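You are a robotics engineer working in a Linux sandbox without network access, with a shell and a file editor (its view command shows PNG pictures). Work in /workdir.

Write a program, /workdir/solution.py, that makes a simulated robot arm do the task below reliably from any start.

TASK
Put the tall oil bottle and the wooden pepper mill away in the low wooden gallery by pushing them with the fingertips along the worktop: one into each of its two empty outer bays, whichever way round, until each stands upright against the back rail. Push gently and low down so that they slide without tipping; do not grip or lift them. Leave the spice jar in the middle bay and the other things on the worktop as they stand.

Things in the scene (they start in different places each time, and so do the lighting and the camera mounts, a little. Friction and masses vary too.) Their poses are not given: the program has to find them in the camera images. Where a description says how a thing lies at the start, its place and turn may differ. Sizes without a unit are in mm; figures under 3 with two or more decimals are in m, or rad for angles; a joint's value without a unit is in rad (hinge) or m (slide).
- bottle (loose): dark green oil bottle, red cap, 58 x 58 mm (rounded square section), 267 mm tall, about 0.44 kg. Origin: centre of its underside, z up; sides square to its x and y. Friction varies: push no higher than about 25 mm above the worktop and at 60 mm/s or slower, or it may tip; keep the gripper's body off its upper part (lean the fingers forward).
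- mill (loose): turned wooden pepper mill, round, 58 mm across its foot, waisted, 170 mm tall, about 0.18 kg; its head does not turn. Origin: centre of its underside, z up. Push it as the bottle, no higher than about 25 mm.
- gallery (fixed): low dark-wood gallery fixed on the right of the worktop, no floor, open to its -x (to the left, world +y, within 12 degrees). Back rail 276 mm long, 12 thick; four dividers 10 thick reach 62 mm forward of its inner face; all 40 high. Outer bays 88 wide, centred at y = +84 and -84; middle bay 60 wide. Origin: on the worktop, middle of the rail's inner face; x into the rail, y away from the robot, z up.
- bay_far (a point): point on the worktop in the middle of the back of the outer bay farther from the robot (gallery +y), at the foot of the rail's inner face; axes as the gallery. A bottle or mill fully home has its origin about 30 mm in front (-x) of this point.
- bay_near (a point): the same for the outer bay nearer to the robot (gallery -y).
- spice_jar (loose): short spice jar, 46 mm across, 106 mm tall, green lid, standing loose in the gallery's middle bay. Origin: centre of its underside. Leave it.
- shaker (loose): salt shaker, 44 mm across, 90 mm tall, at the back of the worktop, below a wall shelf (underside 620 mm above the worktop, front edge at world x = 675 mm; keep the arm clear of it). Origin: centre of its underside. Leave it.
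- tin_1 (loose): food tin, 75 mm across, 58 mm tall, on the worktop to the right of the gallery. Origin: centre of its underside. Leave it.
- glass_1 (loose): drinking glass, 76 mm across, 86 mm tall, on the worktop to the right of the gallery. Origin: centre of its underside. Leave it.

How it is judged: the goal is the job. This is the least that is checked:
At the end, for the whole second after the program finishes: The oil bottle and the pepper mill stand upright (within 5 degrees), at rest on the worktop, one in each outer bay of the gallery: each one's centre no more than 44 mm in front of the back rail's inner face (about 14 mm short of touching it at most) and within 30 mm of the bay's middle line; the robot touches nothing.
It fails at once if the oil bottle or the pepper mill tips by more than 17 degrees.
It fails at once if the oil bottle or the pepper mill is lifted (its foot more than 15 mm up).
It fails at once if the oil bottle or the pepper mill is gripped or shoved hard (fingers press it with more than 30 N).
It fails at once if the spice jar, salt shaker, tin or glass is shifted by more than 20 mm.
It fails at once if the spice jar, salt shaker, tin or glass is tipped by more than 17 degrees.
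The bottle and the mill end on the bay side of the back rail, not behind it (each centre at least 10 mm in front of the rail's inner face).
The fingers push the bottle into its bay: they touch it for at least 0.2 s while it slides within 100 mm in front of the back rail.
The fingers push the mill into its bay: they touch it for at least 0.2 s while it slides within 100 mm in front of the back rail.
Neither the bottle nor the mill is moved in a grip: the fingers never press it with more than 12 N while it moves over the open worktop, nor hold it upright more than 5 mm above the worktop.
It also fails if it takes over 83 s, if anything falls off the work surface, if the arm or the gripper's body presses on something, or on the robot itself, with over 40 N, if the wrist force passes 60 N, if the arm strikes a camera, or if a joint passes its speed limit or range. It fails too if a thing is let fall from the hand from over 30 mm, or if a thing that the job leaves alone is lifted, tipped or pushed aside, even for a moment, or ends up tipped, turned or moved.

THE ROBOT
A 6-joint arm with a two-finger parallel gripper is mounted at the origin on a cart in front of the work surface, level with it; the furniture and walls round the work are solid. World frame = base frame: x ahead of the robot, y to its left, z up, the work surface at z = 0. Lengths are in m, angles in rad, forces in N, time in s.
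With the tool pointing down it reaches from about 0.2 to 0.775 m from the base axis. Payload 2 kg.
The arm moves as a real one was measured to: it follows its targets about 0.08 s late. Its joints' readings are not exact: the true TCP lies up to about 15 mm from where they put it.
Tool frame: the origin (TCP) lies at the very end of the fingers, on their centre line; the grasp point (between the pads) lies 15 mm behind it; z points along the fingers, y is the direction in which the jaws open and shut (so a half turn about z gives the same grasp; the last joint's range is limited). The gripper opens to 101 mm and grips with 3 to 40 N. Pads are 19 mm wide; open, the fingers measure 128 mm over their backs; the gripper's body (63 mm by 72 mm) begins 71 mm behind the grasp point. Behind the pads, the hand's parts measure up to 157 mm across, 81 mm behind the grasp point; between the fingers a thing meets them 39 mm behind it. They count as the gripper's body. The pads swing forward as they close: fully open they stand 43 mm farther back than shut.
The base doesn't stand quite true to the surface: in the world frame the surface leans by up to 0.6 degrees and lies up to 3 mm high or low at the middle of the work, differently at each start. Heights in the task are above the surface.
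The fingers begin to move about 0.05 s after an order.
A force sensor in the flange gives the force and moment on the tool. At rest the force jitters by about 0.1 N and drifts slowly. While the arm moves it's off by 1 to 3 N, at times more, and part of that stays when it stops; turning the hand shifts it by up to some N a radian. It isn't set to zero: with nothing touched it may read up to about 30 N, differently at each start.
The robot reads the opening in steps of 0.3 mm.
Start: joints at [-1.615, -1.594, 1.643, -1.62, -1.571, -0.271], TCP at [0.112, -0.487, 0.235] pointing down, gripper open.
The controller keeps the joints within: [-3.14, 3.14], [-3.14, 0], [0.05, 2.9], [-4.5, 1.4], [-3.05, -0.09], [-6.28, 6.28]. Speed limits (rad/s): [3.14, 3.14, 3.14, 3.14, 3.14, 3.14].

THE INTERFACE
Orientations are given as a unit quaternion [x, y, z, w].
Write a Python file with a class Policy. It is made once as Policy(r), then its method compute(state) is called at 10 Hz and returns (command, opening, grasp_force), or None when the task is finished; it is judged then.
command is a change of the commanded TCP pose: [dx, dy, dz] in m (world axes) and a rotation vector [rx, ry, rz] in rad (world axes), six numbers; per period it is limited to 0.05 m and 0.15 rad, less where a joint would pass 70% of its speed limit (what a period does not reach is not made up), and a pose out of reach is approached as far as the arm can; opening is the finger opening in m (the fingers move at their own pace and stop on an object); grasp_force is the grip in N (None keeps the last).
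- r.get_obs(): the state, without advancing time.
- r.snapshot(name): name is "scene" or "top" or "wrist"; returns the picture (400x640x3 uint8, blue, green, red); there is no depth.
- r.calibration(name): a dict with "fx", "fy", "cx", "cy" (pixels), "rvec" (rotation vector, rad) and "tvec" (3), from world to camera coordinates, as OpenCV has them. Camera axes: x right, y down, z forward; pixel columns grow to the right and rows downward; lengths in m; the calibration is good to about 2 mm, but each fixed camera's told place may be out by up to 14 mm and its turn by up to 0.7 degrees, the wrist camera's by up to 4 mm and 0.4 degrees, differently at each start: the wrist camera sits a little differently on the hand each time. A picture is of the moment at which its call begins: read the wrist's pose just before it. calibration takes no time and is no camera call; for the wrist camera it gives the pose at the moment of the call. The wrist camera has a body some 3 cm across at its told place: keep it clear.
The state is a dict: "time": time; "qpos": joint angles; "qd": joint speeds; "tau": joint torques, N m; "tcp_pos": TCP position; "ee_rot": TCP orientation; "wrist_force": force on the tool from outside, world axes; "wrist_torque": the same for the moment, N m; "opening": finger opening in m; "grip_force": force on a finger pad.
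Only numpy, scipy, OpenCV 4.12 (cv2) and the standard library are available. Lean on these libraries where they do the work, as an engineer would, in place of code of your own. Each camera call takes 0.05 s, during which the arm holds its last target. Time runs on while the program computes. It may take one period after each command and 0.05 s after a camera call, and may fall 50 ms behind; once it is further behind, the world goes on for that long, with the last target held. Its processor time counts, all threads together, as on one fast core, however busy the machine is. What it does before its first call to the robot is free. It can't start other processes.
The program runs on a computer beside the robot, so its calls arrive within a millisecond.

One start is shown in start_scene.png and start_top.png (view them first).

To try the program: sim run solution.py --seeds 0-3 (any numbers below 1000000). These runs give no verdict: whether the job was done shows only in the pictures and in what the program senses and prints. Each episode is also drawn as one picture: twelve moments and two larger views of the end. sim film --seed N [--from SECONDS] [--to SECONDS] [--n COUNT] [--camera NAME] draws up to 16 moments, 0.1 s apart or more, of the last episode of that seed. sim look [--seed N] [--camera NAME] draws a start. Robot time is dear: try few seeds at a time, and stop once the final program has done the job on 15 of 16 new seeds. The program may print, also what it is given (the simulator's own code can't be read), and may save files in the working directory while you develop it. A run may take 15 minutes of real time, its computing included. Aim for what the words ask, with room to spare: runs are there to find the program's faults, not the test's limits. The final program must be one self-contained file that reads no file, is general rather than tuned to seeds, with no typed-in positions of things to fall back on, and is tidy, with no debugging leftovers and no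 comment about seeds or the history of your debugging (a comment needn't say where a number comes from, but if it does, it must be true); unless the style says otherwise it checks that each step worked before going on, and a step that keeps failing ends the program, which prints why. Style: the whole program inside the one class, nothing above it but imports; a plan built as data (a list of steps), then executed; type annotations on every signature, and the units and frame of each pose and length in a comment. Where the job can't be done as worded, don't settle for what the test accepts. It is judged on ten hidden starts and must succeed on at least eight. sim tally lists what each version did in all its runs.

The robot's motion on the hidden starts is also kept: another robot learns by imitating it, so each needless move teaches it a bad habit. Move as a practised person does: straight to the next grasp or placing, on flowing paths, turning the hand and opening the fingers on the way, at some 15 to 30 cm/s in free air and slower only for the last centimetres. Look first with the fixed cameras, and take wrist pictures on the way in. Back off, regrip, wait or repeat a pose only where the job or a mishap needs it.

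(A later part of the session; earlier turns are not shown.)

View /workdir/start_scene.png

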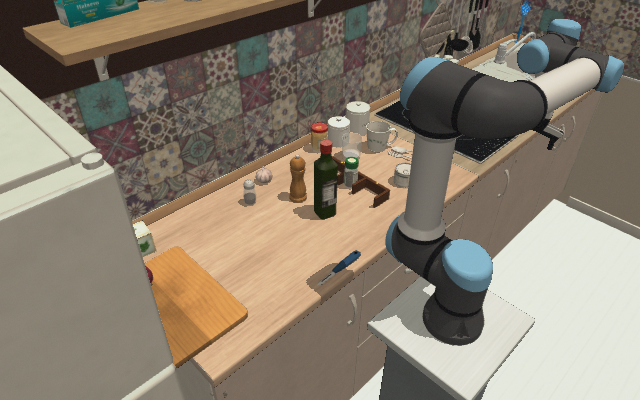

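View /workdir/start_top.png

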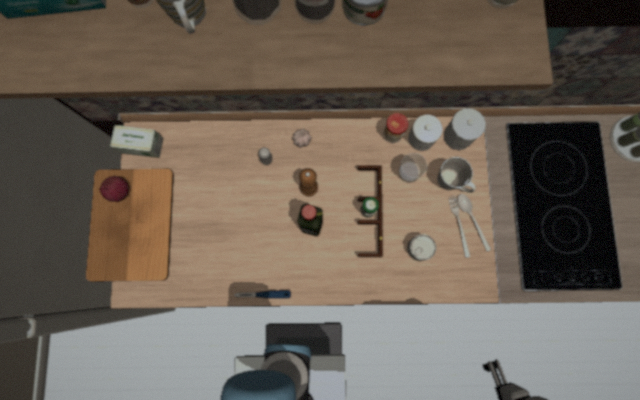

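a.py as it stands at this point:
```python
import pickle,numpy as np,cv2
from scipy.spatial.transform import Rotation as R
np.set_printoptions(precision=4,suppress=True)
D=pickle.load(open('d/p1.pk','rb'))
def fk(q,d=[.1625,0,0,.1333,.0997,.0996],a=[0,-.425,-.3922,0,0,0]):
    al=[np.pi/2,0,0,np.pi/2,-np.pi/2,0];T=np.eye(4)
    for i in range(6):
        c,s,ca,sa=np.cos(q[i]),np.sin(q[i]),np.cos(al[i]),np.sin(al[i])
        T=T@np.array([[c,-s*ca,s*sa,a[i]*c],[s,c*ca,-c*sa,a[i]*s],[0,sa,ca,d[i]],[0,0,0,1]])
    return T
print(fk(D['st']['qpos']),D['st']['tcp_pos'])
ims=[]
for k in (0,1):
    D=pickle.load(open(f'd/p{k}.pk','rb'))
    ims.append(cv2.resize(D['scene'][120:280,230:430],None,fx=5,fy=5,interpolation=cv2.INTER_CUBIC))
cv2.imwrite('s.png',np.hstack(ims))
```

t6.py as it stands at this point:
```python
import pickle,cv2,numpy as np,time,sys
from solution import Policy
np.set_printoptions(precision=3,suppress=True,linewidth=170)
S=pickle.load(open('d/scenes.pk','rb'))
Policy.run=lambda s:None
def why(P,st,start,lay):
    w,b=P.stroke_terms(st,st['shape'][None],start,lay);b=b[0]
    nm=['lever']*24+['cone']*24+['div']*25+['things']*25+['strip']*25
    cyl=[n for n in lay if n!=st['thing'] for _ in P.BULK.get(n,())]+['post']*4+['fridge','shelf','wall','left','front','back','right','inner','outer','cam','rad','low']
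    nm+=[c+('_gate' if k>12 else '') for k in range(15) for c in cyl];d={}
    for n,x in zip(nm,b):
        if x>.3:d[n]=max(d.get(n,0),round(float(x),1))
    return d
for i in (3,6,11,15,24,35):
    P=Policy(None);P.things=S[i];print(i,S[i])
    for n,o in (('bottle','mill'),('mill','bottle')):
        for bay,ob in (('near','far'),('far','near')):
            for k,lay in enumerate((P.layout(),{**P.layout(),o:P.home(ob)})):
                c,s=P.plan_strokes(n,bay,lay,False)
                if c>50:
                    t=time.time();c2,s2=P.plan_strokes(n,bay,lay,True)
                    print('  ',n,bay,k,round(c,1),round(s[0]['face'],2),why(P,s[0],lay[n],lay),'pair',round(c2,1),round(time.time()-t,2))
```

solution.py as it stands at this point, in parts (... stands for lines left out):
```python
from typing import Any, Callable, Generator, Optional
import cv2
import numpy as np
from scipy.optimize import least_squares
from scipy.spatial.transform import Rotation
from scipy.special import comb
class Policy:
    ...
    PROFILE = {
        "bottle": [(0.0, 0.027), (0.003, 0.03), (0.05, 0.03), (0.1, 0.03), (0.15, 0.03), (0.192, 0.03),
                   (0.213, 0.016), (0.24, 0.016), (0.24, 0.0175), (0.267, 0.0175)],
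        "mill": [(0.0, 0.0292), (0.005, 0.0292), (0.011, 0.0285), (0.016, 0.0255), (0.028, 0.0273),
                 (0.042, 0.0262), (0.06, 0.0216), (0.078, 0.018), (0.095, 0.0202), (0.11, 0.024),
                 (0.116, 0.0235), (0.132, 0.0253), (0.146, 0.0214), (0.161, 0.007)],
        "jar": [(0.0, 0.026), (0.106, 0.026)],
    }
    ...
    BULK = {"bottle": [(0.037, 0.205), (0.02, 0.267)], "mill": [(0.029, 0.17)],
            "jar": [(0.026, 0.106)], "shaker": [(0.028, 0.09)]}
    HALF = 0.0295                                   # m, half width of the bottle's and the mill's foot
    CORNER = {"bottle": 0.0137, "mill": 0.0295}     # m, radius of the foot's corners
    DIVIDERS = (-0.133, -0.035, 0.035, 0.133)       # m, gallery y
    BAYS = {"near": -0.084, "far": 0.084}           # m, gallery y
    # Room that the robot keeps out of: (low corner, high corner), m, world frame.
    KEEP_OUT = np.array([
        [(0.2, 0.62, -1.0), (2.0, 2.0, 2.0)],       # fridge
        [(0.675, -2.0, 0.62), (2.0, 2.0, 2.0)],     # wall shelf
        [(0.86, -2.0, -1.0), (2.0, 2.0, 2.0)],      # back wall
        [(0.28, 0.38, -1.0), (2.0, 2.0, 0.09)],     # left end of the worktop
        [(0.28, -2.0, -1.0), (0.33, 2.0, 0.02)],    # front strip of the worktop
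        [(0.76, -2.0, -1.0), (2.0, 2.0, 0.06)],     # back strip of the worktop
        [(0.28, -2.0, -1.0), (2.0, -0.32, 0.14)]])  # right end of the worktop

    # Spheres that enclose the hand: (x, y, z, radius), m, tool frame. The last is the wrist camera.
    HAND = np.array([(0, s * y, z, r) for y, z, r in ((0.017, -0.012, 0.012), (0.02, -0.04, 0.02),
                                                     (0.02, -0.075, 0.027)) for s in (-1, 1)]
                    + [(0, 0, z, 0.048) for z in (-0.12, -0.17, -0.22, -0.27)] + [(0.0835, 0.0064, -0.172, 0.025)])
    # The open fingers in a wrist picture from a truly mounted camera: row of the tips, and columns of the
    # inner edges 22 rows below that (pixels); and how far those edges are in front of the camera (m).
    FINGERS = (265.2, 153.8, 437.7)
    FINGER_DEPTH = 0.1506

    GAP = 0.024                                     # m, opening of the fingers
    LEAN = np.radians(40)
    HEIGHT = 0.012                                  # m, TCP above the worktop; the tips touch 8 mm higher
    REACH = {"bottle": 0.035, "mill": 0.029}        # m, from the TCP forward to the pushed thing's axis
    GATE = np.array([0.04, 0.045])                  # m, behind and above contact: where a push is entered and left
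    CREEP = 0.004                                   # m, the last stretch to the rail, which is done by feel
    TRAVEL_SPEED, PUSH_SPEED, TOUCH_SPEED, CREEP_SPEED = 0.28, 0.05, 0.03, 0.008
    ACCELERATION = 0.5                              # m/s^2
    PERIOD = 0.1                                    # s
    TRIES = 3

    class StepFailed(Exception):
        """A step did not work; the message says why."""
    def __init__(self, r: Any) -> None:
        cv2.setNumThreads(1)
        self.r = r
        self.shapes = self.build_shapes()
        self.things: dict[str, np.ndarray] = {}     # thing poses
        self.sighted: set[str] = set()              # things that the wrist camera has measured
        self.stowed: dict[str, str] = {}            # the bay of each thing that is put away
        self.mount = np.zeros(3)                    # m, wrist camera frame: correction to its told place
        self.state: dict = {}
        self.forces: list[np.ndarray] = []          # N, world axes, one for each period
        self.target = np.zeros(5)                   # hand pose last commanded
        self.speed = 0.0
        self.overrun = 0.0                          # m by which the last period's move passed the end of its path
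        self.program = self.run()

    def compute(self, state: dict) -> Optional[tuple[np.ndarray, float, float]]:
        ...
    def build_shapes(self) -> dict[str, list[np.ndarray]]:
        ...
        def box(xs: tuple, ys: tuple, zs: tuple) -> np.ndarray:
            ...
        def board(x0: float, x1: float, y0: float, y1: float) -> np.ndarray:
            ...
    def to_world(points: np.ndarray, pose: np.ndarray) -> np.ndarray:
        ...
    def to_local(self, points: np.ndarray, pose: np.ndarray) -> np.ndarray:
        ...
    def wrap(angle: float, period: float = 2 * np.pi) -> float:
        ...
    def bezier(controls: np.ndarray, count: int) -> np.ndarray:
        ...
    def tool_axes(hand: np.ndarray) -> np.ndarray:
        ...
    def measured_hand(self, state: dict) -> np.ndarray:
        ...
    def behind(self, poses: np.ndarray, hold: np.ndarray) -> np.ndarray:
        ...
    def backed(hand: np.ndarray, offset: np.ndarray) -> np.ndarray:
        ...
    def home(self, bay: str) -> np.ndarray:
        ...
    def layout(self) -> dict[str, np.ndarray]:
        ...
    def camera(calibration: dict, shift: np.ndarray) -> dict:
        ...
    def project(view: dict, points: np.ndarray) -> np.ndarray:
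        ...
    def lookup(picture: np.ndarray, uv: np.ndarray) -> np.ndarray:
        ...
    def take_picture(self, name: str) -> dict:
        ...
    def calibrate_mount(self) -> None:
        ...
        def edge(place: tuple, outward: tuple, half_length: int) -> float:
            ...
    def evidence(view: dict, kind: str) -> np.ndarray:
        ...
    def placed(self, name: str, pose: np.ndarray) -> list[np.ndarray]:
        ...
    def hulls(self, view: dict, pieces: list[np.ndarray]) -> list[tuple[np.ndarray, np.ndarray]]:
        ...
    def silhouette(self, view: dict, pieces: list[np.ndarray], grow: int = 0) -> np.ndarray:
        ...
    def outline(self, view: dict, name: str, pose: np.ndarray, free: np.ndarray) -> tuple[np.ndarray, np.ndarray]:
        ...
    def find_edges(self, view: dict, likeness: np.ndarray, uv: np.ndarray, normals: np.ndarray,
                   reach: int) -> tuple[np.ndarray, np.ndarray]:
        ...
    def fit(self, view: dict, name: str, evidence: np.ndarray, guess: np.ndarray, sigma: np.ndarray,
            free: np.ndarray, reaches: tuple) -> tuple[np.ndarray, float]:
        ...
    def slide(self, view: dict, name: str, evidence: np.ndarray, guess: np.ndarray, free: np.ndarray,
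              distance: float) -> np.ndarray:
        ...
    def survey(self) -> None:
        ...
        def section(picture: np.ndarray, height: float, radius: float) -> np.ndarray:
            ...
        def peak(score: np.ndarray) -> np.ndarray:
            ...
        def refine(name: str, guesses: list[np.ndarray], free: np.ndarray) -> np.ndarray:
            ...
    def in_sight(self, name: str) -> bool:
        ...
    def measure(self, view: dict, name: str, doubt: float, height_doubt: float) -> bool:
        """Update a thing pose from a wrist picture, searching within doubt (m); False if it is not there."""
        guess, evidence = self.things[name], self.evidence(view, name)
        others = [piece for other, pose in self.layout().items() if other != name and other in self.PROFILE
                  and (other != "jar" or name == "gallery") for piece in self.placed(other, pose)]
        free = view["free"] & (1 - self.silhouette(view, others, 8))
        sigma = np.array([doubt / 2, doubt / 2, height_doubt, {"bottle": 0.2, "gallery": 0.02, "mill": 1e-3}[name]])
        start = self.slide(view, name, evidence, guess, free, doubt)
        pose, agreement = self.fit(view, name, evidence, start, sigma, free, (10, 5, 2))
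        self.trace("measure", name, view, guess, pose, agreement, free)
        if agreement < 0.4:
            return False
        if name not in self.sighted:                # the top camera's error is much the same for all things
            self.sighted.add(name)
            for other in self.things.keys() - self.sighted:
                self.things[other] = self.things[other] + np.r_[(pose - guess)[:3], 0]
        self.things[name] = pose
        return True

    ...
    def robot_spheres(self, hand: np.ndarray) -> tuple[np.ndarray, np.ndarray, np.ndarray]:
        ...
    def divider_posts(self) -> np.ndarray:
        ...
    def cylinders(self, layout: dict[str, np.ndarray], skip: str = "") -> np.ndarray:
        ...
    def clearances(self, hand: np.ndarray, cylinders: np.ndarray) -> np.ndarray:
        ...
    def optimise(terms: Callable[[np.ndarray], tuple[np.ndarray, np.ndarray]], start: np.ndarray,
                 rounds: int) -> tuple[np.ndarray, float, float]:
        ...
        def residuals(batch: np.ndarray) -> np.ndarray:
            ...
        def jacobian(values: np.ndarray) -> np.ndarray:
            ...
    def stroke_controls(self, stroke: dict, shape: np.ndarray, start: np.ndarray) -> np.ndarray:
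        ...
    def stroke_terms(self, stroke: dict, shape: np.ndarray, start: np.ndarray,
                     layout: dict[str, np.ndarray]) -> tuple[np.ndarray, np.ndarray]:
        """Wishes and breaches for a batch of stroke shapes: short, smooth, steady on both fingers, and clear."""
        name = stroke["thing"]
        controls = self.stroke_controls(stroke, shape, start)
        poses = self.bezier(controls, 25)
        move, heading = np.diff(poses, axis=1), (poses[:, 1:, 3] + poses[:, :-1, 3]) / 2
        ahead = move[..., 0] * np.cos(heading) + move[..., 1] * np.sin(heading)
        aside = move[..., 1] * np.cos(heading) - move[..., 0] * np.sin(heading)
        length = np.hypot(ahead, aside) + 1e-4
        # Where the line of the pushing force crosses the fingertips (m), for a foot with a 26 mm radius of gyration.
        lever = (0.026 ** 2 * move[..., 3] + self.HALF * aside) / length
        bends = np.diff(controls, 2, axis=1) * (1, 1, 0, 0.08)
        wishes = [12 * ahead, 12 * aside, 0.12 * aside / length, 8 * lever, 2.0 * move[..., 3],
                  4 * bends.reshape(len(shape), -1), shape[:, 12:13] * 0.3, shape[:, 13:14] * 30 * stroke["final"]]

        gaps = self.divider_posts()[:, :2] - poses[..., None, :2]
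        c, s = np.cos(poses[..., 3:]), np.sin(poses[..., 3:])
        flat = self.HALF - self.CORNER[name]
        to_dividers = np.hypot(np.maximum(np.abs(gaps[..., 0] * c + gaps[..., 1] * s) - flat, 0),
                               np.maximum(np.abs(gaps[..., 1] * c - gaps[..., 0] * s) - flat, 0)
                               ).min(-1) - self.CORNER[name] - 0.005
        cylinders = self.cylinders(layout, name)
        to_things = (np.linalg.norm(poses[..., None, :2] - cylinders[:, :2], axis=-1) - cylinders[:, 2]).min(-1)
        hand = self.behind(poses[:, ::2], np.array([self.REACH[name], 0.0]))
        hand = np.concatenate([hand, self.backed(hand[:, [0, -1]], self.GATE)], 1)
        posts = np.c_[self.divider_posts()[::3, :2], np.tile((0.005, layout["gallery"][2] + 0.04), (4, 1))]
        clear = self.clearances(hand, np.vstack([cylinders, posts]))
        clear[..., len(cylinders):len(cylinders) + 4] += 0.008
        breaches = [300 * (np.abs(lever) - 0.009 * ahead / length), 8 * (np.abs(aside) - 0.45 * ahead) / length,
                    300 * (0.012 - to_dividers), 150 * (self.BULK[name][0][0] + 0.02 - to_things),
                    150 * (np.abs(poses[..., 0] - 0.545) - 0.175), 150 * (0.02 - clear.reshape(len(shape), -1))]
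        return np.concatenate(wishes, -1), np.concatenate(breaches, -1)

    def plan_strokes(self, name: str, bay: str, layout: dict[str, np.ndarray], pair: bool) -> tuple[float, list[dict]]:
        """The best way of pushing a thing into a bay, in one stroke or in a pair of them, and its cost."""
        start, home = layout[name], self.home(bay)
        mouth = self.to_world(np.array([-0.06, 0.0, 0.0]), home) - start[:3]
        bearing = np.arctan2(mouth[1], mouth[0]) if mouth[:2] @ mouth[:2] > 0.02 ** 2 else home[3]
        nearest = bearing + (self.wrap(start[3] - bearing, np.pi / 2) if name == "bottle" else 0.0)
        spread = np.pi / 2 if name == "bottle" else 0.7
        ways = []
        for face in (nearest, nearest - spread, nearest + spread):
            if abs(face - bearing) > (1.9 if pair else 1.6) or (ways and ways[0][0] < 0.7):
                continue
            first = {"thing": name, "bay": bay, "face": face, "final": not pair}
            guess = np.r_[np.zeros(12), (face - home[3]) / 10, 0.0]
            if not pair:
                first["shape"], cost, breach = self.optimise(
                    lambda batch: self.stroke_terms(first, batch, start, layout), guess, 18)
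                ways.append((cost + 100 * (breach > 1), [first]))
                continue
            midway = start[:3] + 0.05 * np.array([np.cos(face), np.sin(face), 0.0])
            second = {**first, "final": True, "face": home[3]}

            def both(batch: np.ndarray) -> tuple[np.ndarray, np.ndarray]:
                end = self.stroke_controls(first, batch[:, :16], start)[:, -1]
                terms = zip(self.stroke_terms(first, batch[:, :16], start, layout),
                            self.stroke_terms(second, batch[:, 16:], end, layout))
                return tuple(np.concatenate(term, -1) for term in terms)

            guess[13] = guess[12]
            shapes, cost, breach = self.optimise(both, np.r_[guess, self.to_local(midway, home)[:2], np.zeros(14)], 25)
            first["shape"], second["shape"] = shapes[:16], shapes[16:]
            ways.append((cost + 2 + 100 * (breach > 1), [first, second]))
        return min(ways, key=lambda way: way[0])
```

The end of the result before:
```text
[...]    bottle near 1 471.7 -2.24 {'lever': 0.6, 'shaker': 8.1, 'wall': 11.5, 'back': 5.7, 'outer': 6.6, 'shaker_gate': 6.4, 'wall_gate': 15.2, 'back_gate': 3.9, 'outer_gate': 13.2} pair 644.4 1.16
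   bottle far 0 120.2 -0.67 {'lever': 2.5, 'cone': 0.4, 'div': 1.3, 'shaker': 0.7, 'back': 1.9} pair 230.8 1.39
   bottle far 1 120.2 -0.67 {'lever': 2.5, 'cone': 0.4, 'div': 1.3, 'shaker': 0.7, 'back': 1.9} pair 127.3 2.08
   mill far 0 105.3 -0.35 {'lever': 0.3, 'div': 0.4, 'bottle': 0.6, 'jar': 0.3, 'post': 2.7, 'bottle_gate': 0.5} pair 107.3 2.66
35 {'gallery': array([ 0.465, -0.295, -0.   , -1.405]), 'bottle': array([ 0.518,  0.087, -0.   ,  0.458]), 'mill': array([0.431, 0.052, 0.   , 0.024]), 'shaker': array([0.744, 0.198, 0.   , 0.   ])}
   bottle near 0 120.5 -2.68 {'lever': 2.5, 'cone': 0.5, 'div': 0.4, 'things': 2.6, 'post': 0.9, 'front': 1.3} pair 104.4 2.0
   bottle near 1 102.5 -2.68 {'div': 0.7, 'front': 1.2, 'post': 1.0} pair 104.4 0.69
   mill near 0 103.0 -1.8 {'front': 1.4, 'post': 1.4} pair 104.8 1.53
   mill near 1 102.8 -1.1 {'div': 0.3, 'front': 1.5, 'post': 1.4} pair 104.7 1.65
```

```bash
cd /workdir; python3 - <<'E'
s=open('solution.py').read()
a=s.index("        [(0.28, 0.38, -1.0)");b=s.index("\n    # Spheres that enclose")
s=s[:a]+'''        [(0.28, 0.46, -1.0), (2.0, 2.0, 0.1)],      # left end of the worktop
        [(0.28, -2.0, -1.0), (2.0, -0.32, 0.14)],   # right end of the worktop
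        [(0.28, 0.38, -1.0), (2.0, 2.0, 0.025)],    # chopping board
        [(0.28, -0.02, -1.0), (0.33, 0.22, 0.02)],  # front strip, with the peeler
        [(0.755, -2.0, -1.0), (2.0, 0.03, 0.06)]])  # back strip, with the garlic
'''+s[b:]
s=s.replace("""        hand = self.behind(poses[:, ::2]""","""        low, high = self.KEEP_OUT[-3:, 0, :2], self.KEEP_OUT[-3:, 1, :2]
        to_strips = np.maximum(low - poses[..., None, :2], poses[..., None, :2] - high).max(-1).min(-1)
        to_things = np.minimum(to_things, np.minimum(to_strips, poses[..., 0] - 0.27) + 0.008)
        hand = self.behind(poses[:, ::2]""")
s=s.replace("150 * (np.abs(poses[..., 0] - 0.545) - 0.175), ","").replace("+ 4] += 0.008","+ 4] += 0.012")
open('solution.py','w').write(s)
s=open('t6.py').read()
s=s.replace("+['strip']*25","").replace("'left','front','back','right'","'left','right','board','front','back'")
s=s[:s.index("for i in (3,6")]+'''
P=Policy(None);L=[]
for th in S:
    L.append([P.to_local(th[n][:3],th['gallery'])[:2] for n in('bottle','mill')])
L=np.array(L)
if len(sys.argv)<2:
    print(np.round(1000*L.reshape(-1,4)).T);print(np.sort(np.linalg.norm(L[:,0]-L[:,1],axis=1)),np.sort([min(np.linalg.norm(t[n][:2]-t['shaker'][:2]) for n in('bottle','mill')) for t in S]));sys.exit()
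'''
open('t6.py','w').write(s)
E
python3 t6.py
```

```text
[[-157. -318. -205. -412. -323. -194. -454. -183. -296. -179. -352. -421. -244. -357. -337. -378. -345. -158. -317. -269. -246. -158. -159. -271. -216. -374. -326.
  -290. -271. -211. -178. -342. -367. -281. -230. -367. -364. -306. -177. -302.]
 [  15.    5.   70.  218. -136.   34.   58.  -64.   78.   24. -163.  -31.   33. -158.   -7. -238.  -75.  -78.  -86. -124.  169.   47.  -64.  -76.  118.   37.  -48.
   -61. -185.  -92.   76.  -69.  133.  -66.  108.  116.  -49.   82.  -23.   73.]
 [-369. -347. -241. -188. -215. -362. -197. -281. -423. -284. -358. -372. -377. -284. -232. -281. -184. -405. -404. -241. -256. -230. -119. -361. -141. -378. -387.
  -313. -126. -270. -310. -310. -365. -236. -435. -348. -302. -184. -158. -361.]
 [-110.  169. -131.   -8.    4.  -65.  -40.   33.    4.  -37.   -7.   44.  171.   37.  231.  -10.   84.  -60.  -22.  140.  -46.  -82.   97.   55.  -66.  -66.  137.
    25.   84.   24.  -48.   63.   25.   98.   12.   24.   31.  -34.   75.  -79.]]
[0.089 0.09  0.093 0.1   0.101 0.103 0.108 0.108 0.121 0.131 0.136 0.138 0.147 0.147 0.156 0.159 0.163 0.166 0.166 0.168 0.171 0.177 0.181 0.192 0.194 0.195 0.199 0.205
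 0.208 0.215 0.226 0.226 0.246 0.248 0.248 0.26  0.265 0.275 0.305 0.317] [0.089 0.111 0.115 0.116 0.116 0.117 0.12  0.128 0.131 0.132 0.132 0.139 0.141 0.154 0.154 0.163 0.171 0.173 0.18  0.185 0.19  0.191 0.191 0.192 0.194 0.197 0.203 0.206
 0.215 0.238 0.242 0.247 0.252 0.256 0.258 0.26  0.283 0.285 0.304 0.316]
```

```bash
cd /workdir; python3 - <<'E'
s=open('solution.py').read()
s=s.replace('        self.trace("measure", name, view, guess, pose, agreement, free)\n','')
s=s.replace('''        self.speed = 0.0
        self.overrun = 0.0                          # m by which the last period's move passed the end of its path
''','''        self.junction = np.zeros(5)                 # hand pose at which the next move takes over
        self.speed = 0.0
        self.spare = self.PERIOD                    # s of the current period that no move has used yet
''')
s=s.replace("ways.append((cost + 100 * (breach > 1), [first]))","ways.append((cost + 100 * (breach > self.TOLERATED), [first]))").replace("cost + 2 + 100 * (breach > 1)","cost + 4 + 100 * (breach > self.TOLERATED)")
s=s.replace("    TRIES = 3\n","    TRIES = 3\n    TOLERATED = 2.2                                 # planning breach at which a 20 mm margin is down to 5 mm\n")
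s=s.replace("    CREEP = 0.004                                   # m, the last stretch to the rail, which is done by feel\n","    FLARE = np.array([0.018, 0.0])                  # m, behind and above contact: the bend between it and the gate\n    CREEP = 0.005                                   # m, before and beyond the seen rail: pushed by feel\n")
s+='''
    def stroke_gate(self, stroke: dict, start: np.ndarray, end: int) -> np.ndarray:
        """Hand pose at the gate of a stroke's first (end = 0) or last (end = -1) point."""
        pose = self.stroke_controls(stroke, stroke["shape"][None], start)[0, end]
        return self.backed(self.behind(pose, np.array([self.REACH[stroke["thing"]], 0.0])), self.GATE)

    def travel_controls(self, shape: np.ndarray, origin: np.ndarray, gate: np.ndarray, rising: bool) -> np.ndarray:
        """Control points (hand poses) of a move to a gate, which it enters along the slope of the flare.

        shape holds, in m (angles times 0.2 m), the three middle points' departures from the straight line and
        the lengths of the end tangents. A rising move leaves its origin along the slope of the flare too.
        """
        controls = origin + np.linspace(0, 1, 7)[:, None] * (gate - origin) + np.zeros((len(shape), 1, 1))
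        controls[:, 2:5] += shape[:, :15].reshape(-1, 3, 5) * (1, 1, 1, 5, 5)
        lengths, slope = 0.4 + np.exp(np.clip(20 * shape[:, 15:17], -5, 2)), self.GATE - self.FLARE
        controls[:, 5] = gate + lengths[:, 1:] * (self.backed(gate, slope) - gate)
        controls[:, 1] = (origin + lengths[:, :1] * (self.backed(origin, slope) - origin) if rising
                          else (origin + controls[:, 2]) / 2)
        return controls

    def plan_travel(self, origin: np.ndarray, gate: np.ndarray, layout: dict[str, np.ndarray],
                    rising: bool) -> tuple[float, np.ndarray]:
        """Cost and shape of a short, smooth move between hand poses that keeps clear of everything."""
        cylinders = self.cylinders(layout)
        share = np.linspace(0, 1, 24)[1:-1]
        extra = np.minimum(4 * np.minimum(share if rising else 1, 1 - share), 1)
        margin = 0.018 + (0.012 if rising else 0.027) * extra      # m; wider until the wrist camera has looked

        def terms(shape: np.ndarray) -> tuple[np.ndarray, np.ndarray]:
            controls = self.travel_controls(shape, origin, gate, rising)
            hand, scaled = self.bezier(controls, 24), controls * (1, 1, 1, 0.2, 0.25)
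            wishes = [5 * np.diff(hand, axis=1) * (1, 1, 1, 0.2, 0.25), 0.7 * np.diff(scaled, 2, axis=1), shape[:, 15:]]
            clear = self.clearances(hand[:, 1:-1], cylinders)
            breaches = [150 * (margin[:, None] - clear), 150 * (gate[2] - 0.005 + 0.03 * extra - hand[:, 1:-1, 2])]
            return tuple(np.concatenate([a.reshape(len(shape), -1) for a in group], -1) for group in (wishes, breaches))

        guesses = np.array([np.r_[np.tile((dx, 0, dz, 0, 0), 3), 0, 0]
                            for dz in (0.05, 0.18, 0.3) for dx in (0.0, -0.1, 0.1)])
        wishes, breaches = terms(guesses)
        ways = []
        for index in np.argsort((wishes ** 2).sum(1) + 0.02 * (np.maximum(breaches, 0) ** 2).sum(1))[:4]:
            shape, cost, breach = self.optimise(terms, guesses[index], 16)
            ways.append((cost + 100 * (breach > self.TOLERATED), shape))
            if breach < 0.7:
                break
        return min(ways, key=lambda way: way[0])

    def plan(self, rising: bool) -> list[dict]:
        """The steps that put away whatever is left: choose the order and the bays, then join up the strokes."""
        names = sorted({"bottle", "mill"} - self.stowed.keys(), key=lambda name: self.things[name][0])
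        bays = [bay for bay in self.BAYS if bay not in self.stowed.values()]
        pairings = [list(zip(names, bays))] + [list(zip(names, bays[::-1]))] * (len(names) > 1)
        best: tuple[float, list[dict]] = (np.inf, [])
        for pair, jobs in [(pair, jobs) for pair in (False, True) for jobs in pairings]:
            options = []
            for order in [jobs, jobs[::-1]][:len(jobs)]:
                cost, strokes, layout = 0.0, [], self.layout()
                for name, bay in order:
                    ways = [self.plan_strokes(name, bay, layout, False)]
                    if pair and ways[0][0] > 4:
                        ways.append(self.plan_strokes(name, bay, layout, True))
                    price, way = min(ways, key=lambda way: way[0])
                    cost += price
                    for stroke in way:
                        end = self.stroke_controls(stroke, stroke["shape"][None], layout[name])[0, -1]
                        strokes.append((stroke, layout))
                        layout = {**layout, name: end}
                    if cost > best[0]:
                        break
                options.append((cost, strokes))
            for cost, strokes in sorted(options, key=lambda option: option[0]):
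                if cost + 1.5 < best[0]:
                    price, steps = self.join_up(strokes, rising)
                    best = min(best, (cost + price, steps), key=lambda option: option[0])
            if best[0] < (12 if pair or jobs is pairings[-1] else 5):
                break
        if best[0] > 100:
            raise self.StepFailed("there is no clear way to push what is left into the bays")
        return best[1]

    def join_up(self, strokes: list[tuple[dict, dict]], rising: bool) -> tuple[float, list[dict]]:
        """The steps for a series of strokes, each with the layout at its start, and the cost of travelling."""
        cost, steps, origin = 0.0, [], self.junction
        for stroke, layout in strokes:
            start = layout[stroke["thing"]]
            price, shape = self.plan_travel(origin, self.stroke_gate(stroke, start, 0), layout, rising)
            steps += [{"do": "travel", "stroke": stroke, "shape": shape, "rising": rising},
                      {"do": "close_in", "stroke": stroke},
                      {"do": "push", "stroke": stroke},
                      {"do": "back_off", "stroke": stroke, "last": stroke is strokes[-1][0]},
                      {"do": "check", "stroke": stroke}]
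            cost, origin, rising = cost + price, self.stroke_gate(stroke, start, -1), True
        return cost, steps

    # ----------------------------------------------------------------------------------------- execution

    def run(self) -> Generator[np.ndarray, None, None]:
        """Look, plan and do the steps, yielding a hand pose for each period; after a mishap, plan anew."""
        self.target = self.junction = self.measured_hand(self.state)
        self.calibrate_mount()
        step = None
        for _ in range(self.TRIES + 1):
            try:
                if step is None:
                    self.survey()
                for step in self.plan(rising=step is not None):
                    yield from getattr(self, step["do"])(step)
                print("done:", ", ".join(f"the {name} is in the {bay} bay" for name, bay in self.stowed.items()))
                return
            except self.StepFailed as failure:
                print("a step failed:", failure)
                reason = failure
            if step is not None:
                yield from self.recover(step["stroke"]["thing"])
        print("giving up:", reason)

    def follow(self, route: Callable[[], tuple[np.ndarray, np.ndarray]],
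               watch: Callable[[float], bool]) -> Generator[np.ndarray, None, None]:
        """Move along route(), which gives hand poses and their speed limits, and blend in any change to it.

        watch(distance left, m) runs each period and may end the move by returning True.
        """
        path, limits = route()
        index, at, slack = np.arange(len(path)), 0.0, self.junction - path[0]

        def sample(poses: np.ndarray) -> np.ndarray:
            return np.array([np.interp(at, index, column) for column in poses.T])

        while True:
            move = np.diff(path, axis=0)
            length = np.linalg.norm(move * (1, 1, 1, 0.06, 0.06), axis=1) + 1e-9
            run = np.r_[0, np.cumsum(length)]
            turning = np.linalg.norm(move[:, 3:], axis=1) / length
            bending = np.linalg.norm(np.gradient(move[:, :3] / length[:, None], axis=0), axis=1) / length
            easy = np.minimum(0.9 / (turning + 1e-6), np.sqrt(1.5 * self.ACCELERATION / (bending + 1e-6)))
            energy = np.minimum(limits, np.r_[easy, np.inf]) ** 2 + 2 * self.ACCELERATION * run
            allowed = np.sqrt(np.maximum(np.minimum.accumulate(energy[::-1])[::-1] - 2 * self.ACCELERATION * run, 0))
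            before = here = np.interp(at, index, run)
            while self.spare > 1e-6 and here < run[-1]:
                self.speed = min(self.speed + 0.01 * self.ACCELERATION,
                                 max(np.interp(here, run, allowed), self.CREEP_SPEED))
                here, self.spare = here + 0.01 * self.speed, self.spare - 0.01
            at, left = np.interp(here, run, index), max(run[-1] - here, 0.0)
            slack = slack * min(0.87, left / (run[-1] - before))
            self.junction = sample(path) + slack
            if left == 0 and limits[-1] > 0 and self.spare > 1e-6:
                return
            self.spare = self.PERIOD
            yield self.junction
            if left == 0 or watch(left):
                return
            previous, (path, limits) = sample(path), route()
            slack = slack + previous - sample(path)

    def load(self) -> tuple[float, float]:
        """Force (N) that has lately come onto the hand: against its heading, and upwards."""
        change = self.forces[-1] - np.median(self.forces[-9:-3] or self.forces, axis=0)
        return -change[0] * np.cos(self.target[3]) - change[1] * np.sin(self.target[3]), change[2]

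    def keep_off_worktop(self, *poses: np.ndarray) -> None:
        """If the fingertips scrape the worktop, raise the thing poses from which their height is taken."""
        if self.load()[1] > 6:
            for pose in poses:
                pose[2] += 0.003

    def adapt(self, stroke: dict) -> None:
        """Bend a stroke to the latest thing poses."""
        if stroke["final"]:
            start, layout = self.things[stroke["thing"]], self.layout()
            stroke["shape"] = self.optimise(lambda batch: self.stroke_terms(stroke, batch, start, layout),
                                            stroke["shape"], 6)[0]

    def travel(self, step: dict) -> Generator[np.ndarray, None, None]:
        """Go to the gate behind a thing; picture the gallery and the thing as each first comes into sight."""
        stroke, origin = step["stroke"], self.junction
        name = stroke["thing"]
        wanted = [thing for thing in ("gallery", name) if thing not in self.sighted]

        def route() -> tuple[np.ndarray, np.ndarray]:
            gate = self.stroke_gate(stroke, self.things[name], 0)
            controls = self.travel_controls(step["shape"][None], origin, gate, step["rising"])[0]
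            return self.bezier(controls, 80), np.r_[np.full(79, self.TRAVEL_SPEED), 0.1]

        def watch(left: float) -> bool:
            if np.hypot(*self.load()) > 15:
                raise self.StepFailed(f"the hand met something on its way to the {name}")
            due = [thing for thing in wanted if left > 0.04 and self.in_sight(thing)]
            if due:
                view = self.take_picture("wrist")
                for thing in due:
                    wanted.remove(thing)
                    if self.measure(view, thing, 0.015 if self.sighted else 0.045, 0.006) and thing == name:
                        self.adapt(stroke)
            return False

        yield from self.follow(route, watch)

    def close_in(self, step: dict) -> Generator[np.ndarray, None, None]:
        """Measure the thing from close by, then swoop down to it at pushing height."""
        stroke = step["stroke"]
        name = stroke["thing"]
        if not self.measure(self.take_picture("wrist"), name, 0.015 if self.sighted else 0.045, 0.006):
            raise self.StepFailed(f"the wrist camera does not show the {name} where it should be")
        self.adapt(stroke)

        def route() -> tuple[np.ndarray, np.ndarray]:
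            gate = self.stroke_gate(stroke, self.things[name], 0)
            controls = np.array([gate, self.backed(gate, self.FLARE - self.GATE), self.backed(gate, -self.GATE)])
            return self.bezier(controls, 30), np.interp(np.arange(30), (0, 24), (0.11, self.TOUCH_SPEED))

        def watch(left: float) -> bool:
            self.keep_off_worktop(self.things[name])
            if self.load()[0] > 9:
                raise self.StepFailed(f"the fingers met something before the {name}")
            return False

        yield from self.follow(route, watch)

    def push(self, step: dict) -> Generator[np.ndarray, None, None]:
        """Push a thing along its curve, watching how it sits on the fingers, until the rail is felt."""
        stroke = step["stroke"]
        name, final = stroke["thing"], stroke["final"]
        start = self.things[name].copy()
        hold = np.array([self.REACH[name], 0.0])    # m, the thing's axis ahead and left of the TCP
        marks: list[float] = []                     # m left to go at which pictures are due
        misses = 0

        def curve() -> np.ndarray:
            return self.bezier(self.stroke_controls(stroke, stroke["shape"][None], start)[0], 80)

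        def route() -> tuple[np.ndarray, np.ndarray]:
            path = self.behind(curve(), hold)
            if final:
                beyond = np.r_[self.to_world(np.array([self.CREEP, 0, 0]), self.things["gallery"] * (0, 0, 0, 1)), 0, 0]
                path = np.vstack([path, path[-1] + beyond])
            left = np.linalg.norm(path[:, :2] - path[-1, :2], axis=1)
            limits = np.clip(self.CREEP_SPEED + 2.5 * (left - 2 * self.CREEP * final), self.CREEP_SPEED, self.PUSH_SPEED)
            return path, np.r_[limits[:-1], 0.0]

        def carry(hand: np.ndarray) -> None:
            centre, poses = self.to_world(np.r_[hold, 0], hand[:4]), curve()
            height = poses[np.argmin(np.linalg.norm(poses[:, :2] - centre[:2], axis=1)), 2]
            self.things[name] = np.r_[centre[:2], height, hand[3]]

        def watch(left: float) -> bool:
            nonlocal misses
            carry(self.measured_hand(self.state))
            self.keep_off_worktop(start, self.things["gallery"])
            resistance = self.load()[0]
            if final and left < 0.02 and resistance > 3:
                return True
            if resistance > 8:
                raise self.StepFailed(f"the {name} has run into something")
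            if marks and left < marks[-1]:
                marks.pop()
                view = self.take_picture("wrist")
                carry(view["hand"])
                if left < 0.11 and final:
                    self.measure(view, "gallery", 0.008, 0.004)
                misses = 0 if self.measure(view, name, 0.008, 1e-4) else misses + 1
                hold[:] = self.to_local(self.things[name][:3], view["hand"][:4])[:2]
                twist = self.wrap(self.things[name][3] - view["hand"][3], np.pi / 2)
                if misses > 1 or abs(hold[1]) > 0.014 or abs(twist) > 0.35:
                    raise self.StepFailed(f"the {name} has slipped off the fingertips")
            return False

        length = np.linalg.norm(np.diff(route()[0] * (1, 1, 1, 0.06, 0), axis=0), axis=1).sum()
        marks += [mark for mark in (0.035, 0.08, 0.13, 0.2, 0.27, 0.34, 0.41) if mark < length - 0.04] + [length - 0.02]
        yield from self.follow(route, watch)

    def back_off(self, step: dict) -> Generator[np.ndarray, None, None]:
        """Draw the fingers back and up from the thing they have pushed."""
        self.speed, origin = 0.0, self.junction
        path = self.bezier(np.array([origin, self.backed(origin, self.FLARE), self.backed(origin, self.GATE)]), 30)
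        limits = np.r_[np.full(29, 0.15), 0.0 if step["last"] else 0.12]
        yield from self.follow(lambda: (path, limits), lambda left: False)

    def check(self, step: dict) -> Generator[np.ndarray, None, None]:
        """See where a stroke has left its thing; the last stroke must leave it against the rail."""
        stroke = step["stroke"]
        name, view = stroke["thing"], self.take_picture("wrist")
        if not self.measure(view, name, 0.012, 0.002):
            raise self.StepFailed(f"the wrist camera does not show the {name} standing where it was pushed")
        if stroke["final"]:
            self.measure(view, "gallery", 0.008, 0.003)
            short, aside = self.to_local(self.things[name][:3], self.home(stroke["bay"]))[:2] * (-1000, 1000)
            print(f"the {name} stands {short:.1f} mm off the rail and {aside:.1f} mm off the middle of its bay")
            if short > 7 or abs(aside) > 18:
                raise self.StepFailed(f"the {name} is not home")
            self.stowed[name] = stroke["bay"]
        yield from ()

    def recover(self, name: str) -> Generator[np.ndarray, None, None]:
        """After a mishap, draw back from a thing and measure it afresh."""
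        yield from self.back_off({"last": True})
        try:
            self.measure(self.take_picture("wrist"), name, 0.04, 0.002)
        except self.StepFailed as failure:
            print("a step failed:", failure)
'''
open('solution.py','w').write(s)
E
cat > t7.py <<'E'
import pickle,cv2,numpy as np,time,sys
from solution import Policy
from scipy.spatial.transform import Rotation as R
from multiprocessing import Pool
np.set_printoptions(precision=3,suppress=True,linewidth=170)
S=pickle.load(open('d/scenes.pk','rb'));D=pickle.load(open('d/p0.pk','rb'))
src=open('t6.py').read();exec(src[src.index('def why'):src.index('P=Policy(None);L')])
def scene(i):
    if i<40: return S[i]
    g=np.random.default_rng(i);P=Policy(None)
    while 1:
        t={'gallery':np.array([g.uniform(.45,.58),g.uniform(-.29,-.1),0,-np.pi/2+g.uniform(-.21,.21)]),'shaker':np.array([g.uniform(.72,.79),g.uniform(.06,.24),0,0])}
        for n in('bottle','mill'): t[n]=np.array([g.uniform(.41,.68),g.uniform(-.1,.21),0,g.uniform(0,1.57)])
        d=lambda a,b:np.linalg.norm(t[a][:2]-t[b][:2])
        if d('bottle','mill')>.09 and min(d('bottle','shaker'),d('mill','shaker'))>.1 and all(P.to_local(t[n][:3],t['gallery'])[0]<-.12 for n in('bottle','mill')) and abs(t['bottle'][0]-t['mill'][0])>.03: return t
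def one(i):
    class Rb:
        def calibration(s,n):
            c=dict(D['c_wrist']);Rc=R.from_rotvec(c['rvec']).as_matrix();h0=P.measured_hand(D['st']);A0=P.tool_axes(h0);A=P.tool_axes(s.h)
            Rn=Rc@A0@A.T;c['rvec']=R.from_matrix(Rn).as_rotvec();c['tvec']=Rc@h0[:3]+c['tvec']-Rn@s.h[:3];return c
    r=Rb();P=Policy(r);P.things=scene(i);P.junction=P.measured_hand(D['st']);t=time.process_time()
    try: st=P.plan(False)
    except P.StepFailed: return f'{i} FAIL {P.things}',None
    t=time.process_time()-t;lay=P.layout();o=P.junction;txt=f'{i} t{t:.1f}';paths=[];bad=t>2
    for s in st[::5]:
        k=s['stroke'];n=k['thing'];h=P.bezier(P.travel_controls(s['shape'][None],o,P.stroke_gate(k,lay[n],0),s['rising'])[0],80)
        left=np.r_[np.cumsum(np.linalg.norm(np.diff(h[:,:3],axis=0),axis=1)[::-1])[::-1],0];see={}
        for nm in ('gallery',n):
            v=[]
            for j in range(80):
                r.h=h[j]
                if P.in_sight(nm): v.append(left[j])
            see[nm]=np.round([v[0],v[-1]],2) if v else None
        cl=P.clearances(h,P.cylinders(lay)).min();w=why(P,k,lay[n],lay);c=P.bezier(P.stroke_controls(k,k['shape'][None],lay[n])[0],50)
        txt+=f" | {n} {k['bay']} f{np.degrees(c[0,3]):.0f} L{left[0]:.2f} z{h[:,2].max():.2f} cl{cl*1000:.0f} {see['gallery'] if not s['rising'] else ''}{see[n]} {w}"
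        bad|=cl<.012 or max(w.values(),default=0)>1 or (not s['rising'] and (see['gallery'] is None or see['gallery'][0]-see['gallery'][1]<.04))
        paths.append((h,c));o=P.stroke_gate(k,lay[n],-1);lay={**lay,n:c[-1]}
    return txt+(' BAD' if bad else ''),(P.things,paths)
if __name__=='__main__':
    a,b=map(int,sys.argv[1:3]);out=Pool(4).map(one,range(a,b));T=[]
    for t,p in out:
        if b<=40 or 'BAD' in t or 'FAIL' in t: print(t)
    P=Policy(None)
    for t,p in out[:20]:
        im=np.full((400,450,3),255,'u1');f=lambda q:np.round(np.stack([(.4-q[...,1])*500,(.85-q[...,0])*500],-1)).astype('i4')
        if p:
            th,paths=p
            for n in('gallery','bottle','mill'):
                for q in P.placed(n,th[n]): cv2.fillConvexPoly(im,cv2.convexHull(f(q)),{'gallery':(0,0,90),'bottle':(0,120,0),'mill':(0,140,230)}[n])
            cv2.circle(im,tuple(f(th['shaker'])),11,(150,150,150),-1)
            for h,c in paths:
                for q in h: cv2.circle(im,tuple(f(q)),1+int(q[2]*12),(255,150,0),1)
                cv2.polylines(im,[f(c)],False,(0,0,255),2)
                for q in c[::7]: cv2.line(im,tuple(f(q)),tuple(f(q[:2]-.05*np.array([np.cos(q[3]),np.sin(q[3])]))),(0,0,0),1)
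        cv2.putText(im,t.split()[0],(5,20),0,.7,0);T.append(im[:340,:400])
    cv2.imwrite('s.png',np.vstack([np.hstack(T[i*5:i*5+5]) for i in range(4)]))
E
OMP_NUM_THREADS=1 python3 t7.py 0 40
```

View /workdir/s.png

```text
0 t0.4 | bottle far f-27 L0.67 z0.23 cl35 None[0.2 0. ] {} | mill near f-97 L0.46 z0.10 cl28 [0.04 0.  ] {} BAD
1 t0.9 | bottle near f-60 L0.79 z0.23 cl34 None[0.07 0.  ] {} | mill far f-97 L0.47 z0.08 cl28 [0.03 0.  ] {} BAD
2 t0.3 | mill near f-84 L0.92 z0.35 cl32 [0.46 0.22][0.07 0.  ] {} | bottle far f-82 L0.26 z0.09 cl30 [0.05 0.  ] {}
3 t0.7 | bottle far f-37 L0.91 z0.26 cl35 [0.61 0.4 ][0.17 0.  ] {} | mill near f-118 L0.20 z0.09 cl20 [0.03 0.  ] {}
4 t0.7 | bottle near f-52 L0.81 z0.23 cl33 None[0.09 0.  ] {} | mill far f-71 L0.23 z0.09 cl21 [0.03 0.  ] {} BAD
5 t0.5 | mill near f-98 L1.03 z0.36 cl31 [0.6 0.3][0.06 0.  ] {} | bottle far f-76 L0.23 z0.09 cl30 [0.06 0.  ] {}
6 t0.5 | bottle far f-53 L0.90 z0.23 cl33 None[0.07 0.  ] {} | mill near f-112 L0.22 z0.09 cl30 [0.03 0.  ] {} BAD
7 t0.7 | bottle near f-86 L0.77 z0.23 cl34 None[0.11 0.  ] {} | mill far f-83 L0.32 z0.10 cl29 [0.03 0.  ] {} BAD
8 t0.5 | mill near f-96 L0.97 z0.36 cl30 [0.71 0.38][0.06 0.  ] {} | bottle far f-53 L0.32 z0.09 cl30 [0.05 0.  ] {}
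9 t0.8 | mill near f-99 L0.86 z0.28 cl35 [0.45 0.22][0.08 0.  ] {} | bottle far f-73 L0.23 z0.09 cl23 [0.06 0.  ] {}
10 t0.7 | mill far f-87 L1.05 z0.40 cl31 [0.72 0.34][0.05 0.  ] {} | bottle near f-137 L0.39 z0.09 cl31 [0.05 0.  ] {}
11 t0.7 | bottle near f-133 L1.04 z0.31 cl29 [0.46 0.3 ][0.08 0.  ] {} | mill far f-95 L0.41 z0.09 cl29 [0.04 0.  ] {}
12 t0.9 | bottle near f-216 L0.67 z0.23 cl35 None[0.06 0.  ] {} | mill far f-111 L0.48 z0.09 cl19 [0.02 0.  ] {} BAD
13 t0.5 | bottle near f-78 L0.94 z0.31 cl33 None[0.06 0.  ] {} | mill far f-84 L0.34 z0.10 cl28 [0.04 0.  ] {} BAD
14 t0.8 | bottle near f-78 L0.96 z0.33 cl35 None[0.08 0.  ] {} | mill far f-88 L0.41 z0.09 cl23 [0.04 0.  ] {} BAD
15 t0.8 | bottle near f-122 L1.09 z0.38 cl31 [0.58 0.28][0.1 0. ] {} | mill far f-77 L0.31 z0.10 cl28 [0.03 0.  ] {}
16 t0.4 | bottle near f-94 L1.14 z0.42 cl35 [0.72 0.41][0.18 0.  ] {} | mill far f-94 L0.26 z0.09 cl30 [0.03 0.  ] {}
17 t0.7 | bottle near f-137 L0.86 z0.26 cl35 [0.51 0.25][0.19 0.  ] {} | mill far f-65 L0.44 z0.11 cl28 [0.02 0.  ] {}
18 t0.7 | mill far f-68 L0.88 z0.23 cl38 None[0.05 0.  ] {'lever': 0.4, 'div': 0.4, 'bottle': 0.6, 'shaker': 0.4, 'back': 0.8} | bottle near f-117 L0.36 z0.09 cl27 [0.06 0.  ] {} BAD
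19 t1.2 | bottle near f-45 L0.87 z0.27 cl34 None[0.07 0.  ] {} | mill far f-88 L0.33 z0.10 cl30 [0.05 0.  ] {'lever': 0.4, 'shaker': 0.8} BAD
20 t0.5 | bottle far f-83 L0.90 z0.27 cl33 [0.49 0.21][0.08 0.  ] {} | mill near f-99 L0.31 z0.10 cl29 [0.03 0.  ] {}
21 t0.5 | mill near f-103 L1.00 z0.39 cl31 [0.43 0.15][0.06 0.  ] {} | bottle far f-93 L0.23 z0.10 cl30 [0.06 0.  ] {}
22 t0.9 | bottle near f-137 L1.07 z0.41 cl30 [0.55 0.09][0.48 0.  ] {} | mill far f-97 L0.24 z0.08 cl30 [0.03 0.  ] {}
23 t0.5 | mill far f-98 L1.08 z0.35 cl35 [0.47 0.25][0.09 0.  ] {'post': 0.4} | bottle near f-130 L0.32 z0.10 cl30 [0.06 0.  ] {}
24 FAIL {'gallery': array([ 0.584, -0.128, -0.   , -1.586]), 'bottle': array([ 0.705,  0.086, -0.   ,  0.905]), 'mill': array([ 0.52 ,  0.014, -0.   , -0.036]), 'shaker': array([0.792, 0.162, 0.   , 0.   ])}
25 t0.6 | mill near f-98 L1.00 z0.40 cl30 [0.74 0.35][0.05 0.  ] {} | bottle far f-51 L0.37 z0.09 cl29 [0.05 0.  ] {}
26 t0.8 | bottle near f-97 L0.90 z0.33 cl35 None[0.42 0.  ] {} | mill far f-94 L0.47 z0.08 cl28 [0.04 0.  ] {} BAD
27 t0.7 | bottle near f-71 L0.76 z0.23 cl35 None[0.09 0.  ] {} | mill far f-83 L0.36 z0.10 cl28 [0.03 0.  ] {} BAD
28 t0.6 | bottle near f-44 L0.82 z0.23 cl34 None[0.08 0.  ] {} | mill far f-100 L0.23 z0.09 cl30 [0.05 0.  ] {} BAD
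29 t0.8 | bottle near f-56 L0.79 z0.23 cl34 None[0.07 0.  ] {} | mill far f-80 L0.31 z0.10 cl29 [0.03 0.  ] {} BAD
30 t0.5 | mill near f-97 L0.87 z0.28 cl34 [0.47 0.25][0.07 0.  ] {} | bottle far f-45 L0.20 z0.09 cl35 [0.05 0.  ] {}
31 t0.6 | bottle near f-56 L0.76 z0.23 cl34 None[0.08 0.  ] {} | mill far f-87 L0.38 z0.10 cl28 [0.04 0.  ] {} BAD
32 t0.4 | mill near f-114 L1.05 z0.42 cl33 [0.69 0.31][0.04 0.  ] {} | bottle far f-83 L0.45 z0.10 cl26 [0.05 0.  ] {}
33 t0.5 | bottle near f-66 L0.77 z0.23 cl35 None[0.1 0. ] {} | mill far f-100 L0.34 z0.10 cl26 [0.02 0.  ] {} BAD
34 t0.4 | mill near f-100 L1.03 z0.36 cl31 [0.73 0.4 ][0.07 0.  ] {} | bottle far f-69 L0.29 z0.08 cl30 [0.06 0.  ] {}
35 t0.4 | mill near f-82 L0.82 z0.28 cl33 [0.46 0.35][0.08 0.  ] {} | bottle far f-64 L0.43 z0.10 cl28 [0.05 0.  ] {}
36 t1.1 | bottle near f-160 L0.95 z0.26 cl15 [0.34 0.23][0.09 0.  ] {'wall_gate': 0.5} | mill far f-80 L0.35 z0.10 cl28 [0.03 0.  ] {}
37 t0.5 | bottle far f-71 L0.90 z0.36 cl31 [0.65 0.39][0.1 0. ] {} | mill near f-108 L0.21 z0.08 cl30 [0.03 0.  ] {}
38 t0.8 | bottle near f-86 L0.76 z0.23 cl34 None[0.09 0.  ] {} | mill far f-84 L0.23 z0.08 cl30 [0.04 0.  ] {} BAD
39 t0.4 | mill near f-94 L0.91 z0.29 cl32 [0.52 0.34][0.07 0.  ] {} | bottle far f-51 L0.32 z0.10 cl30 [0.05 0.  ] {}
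```

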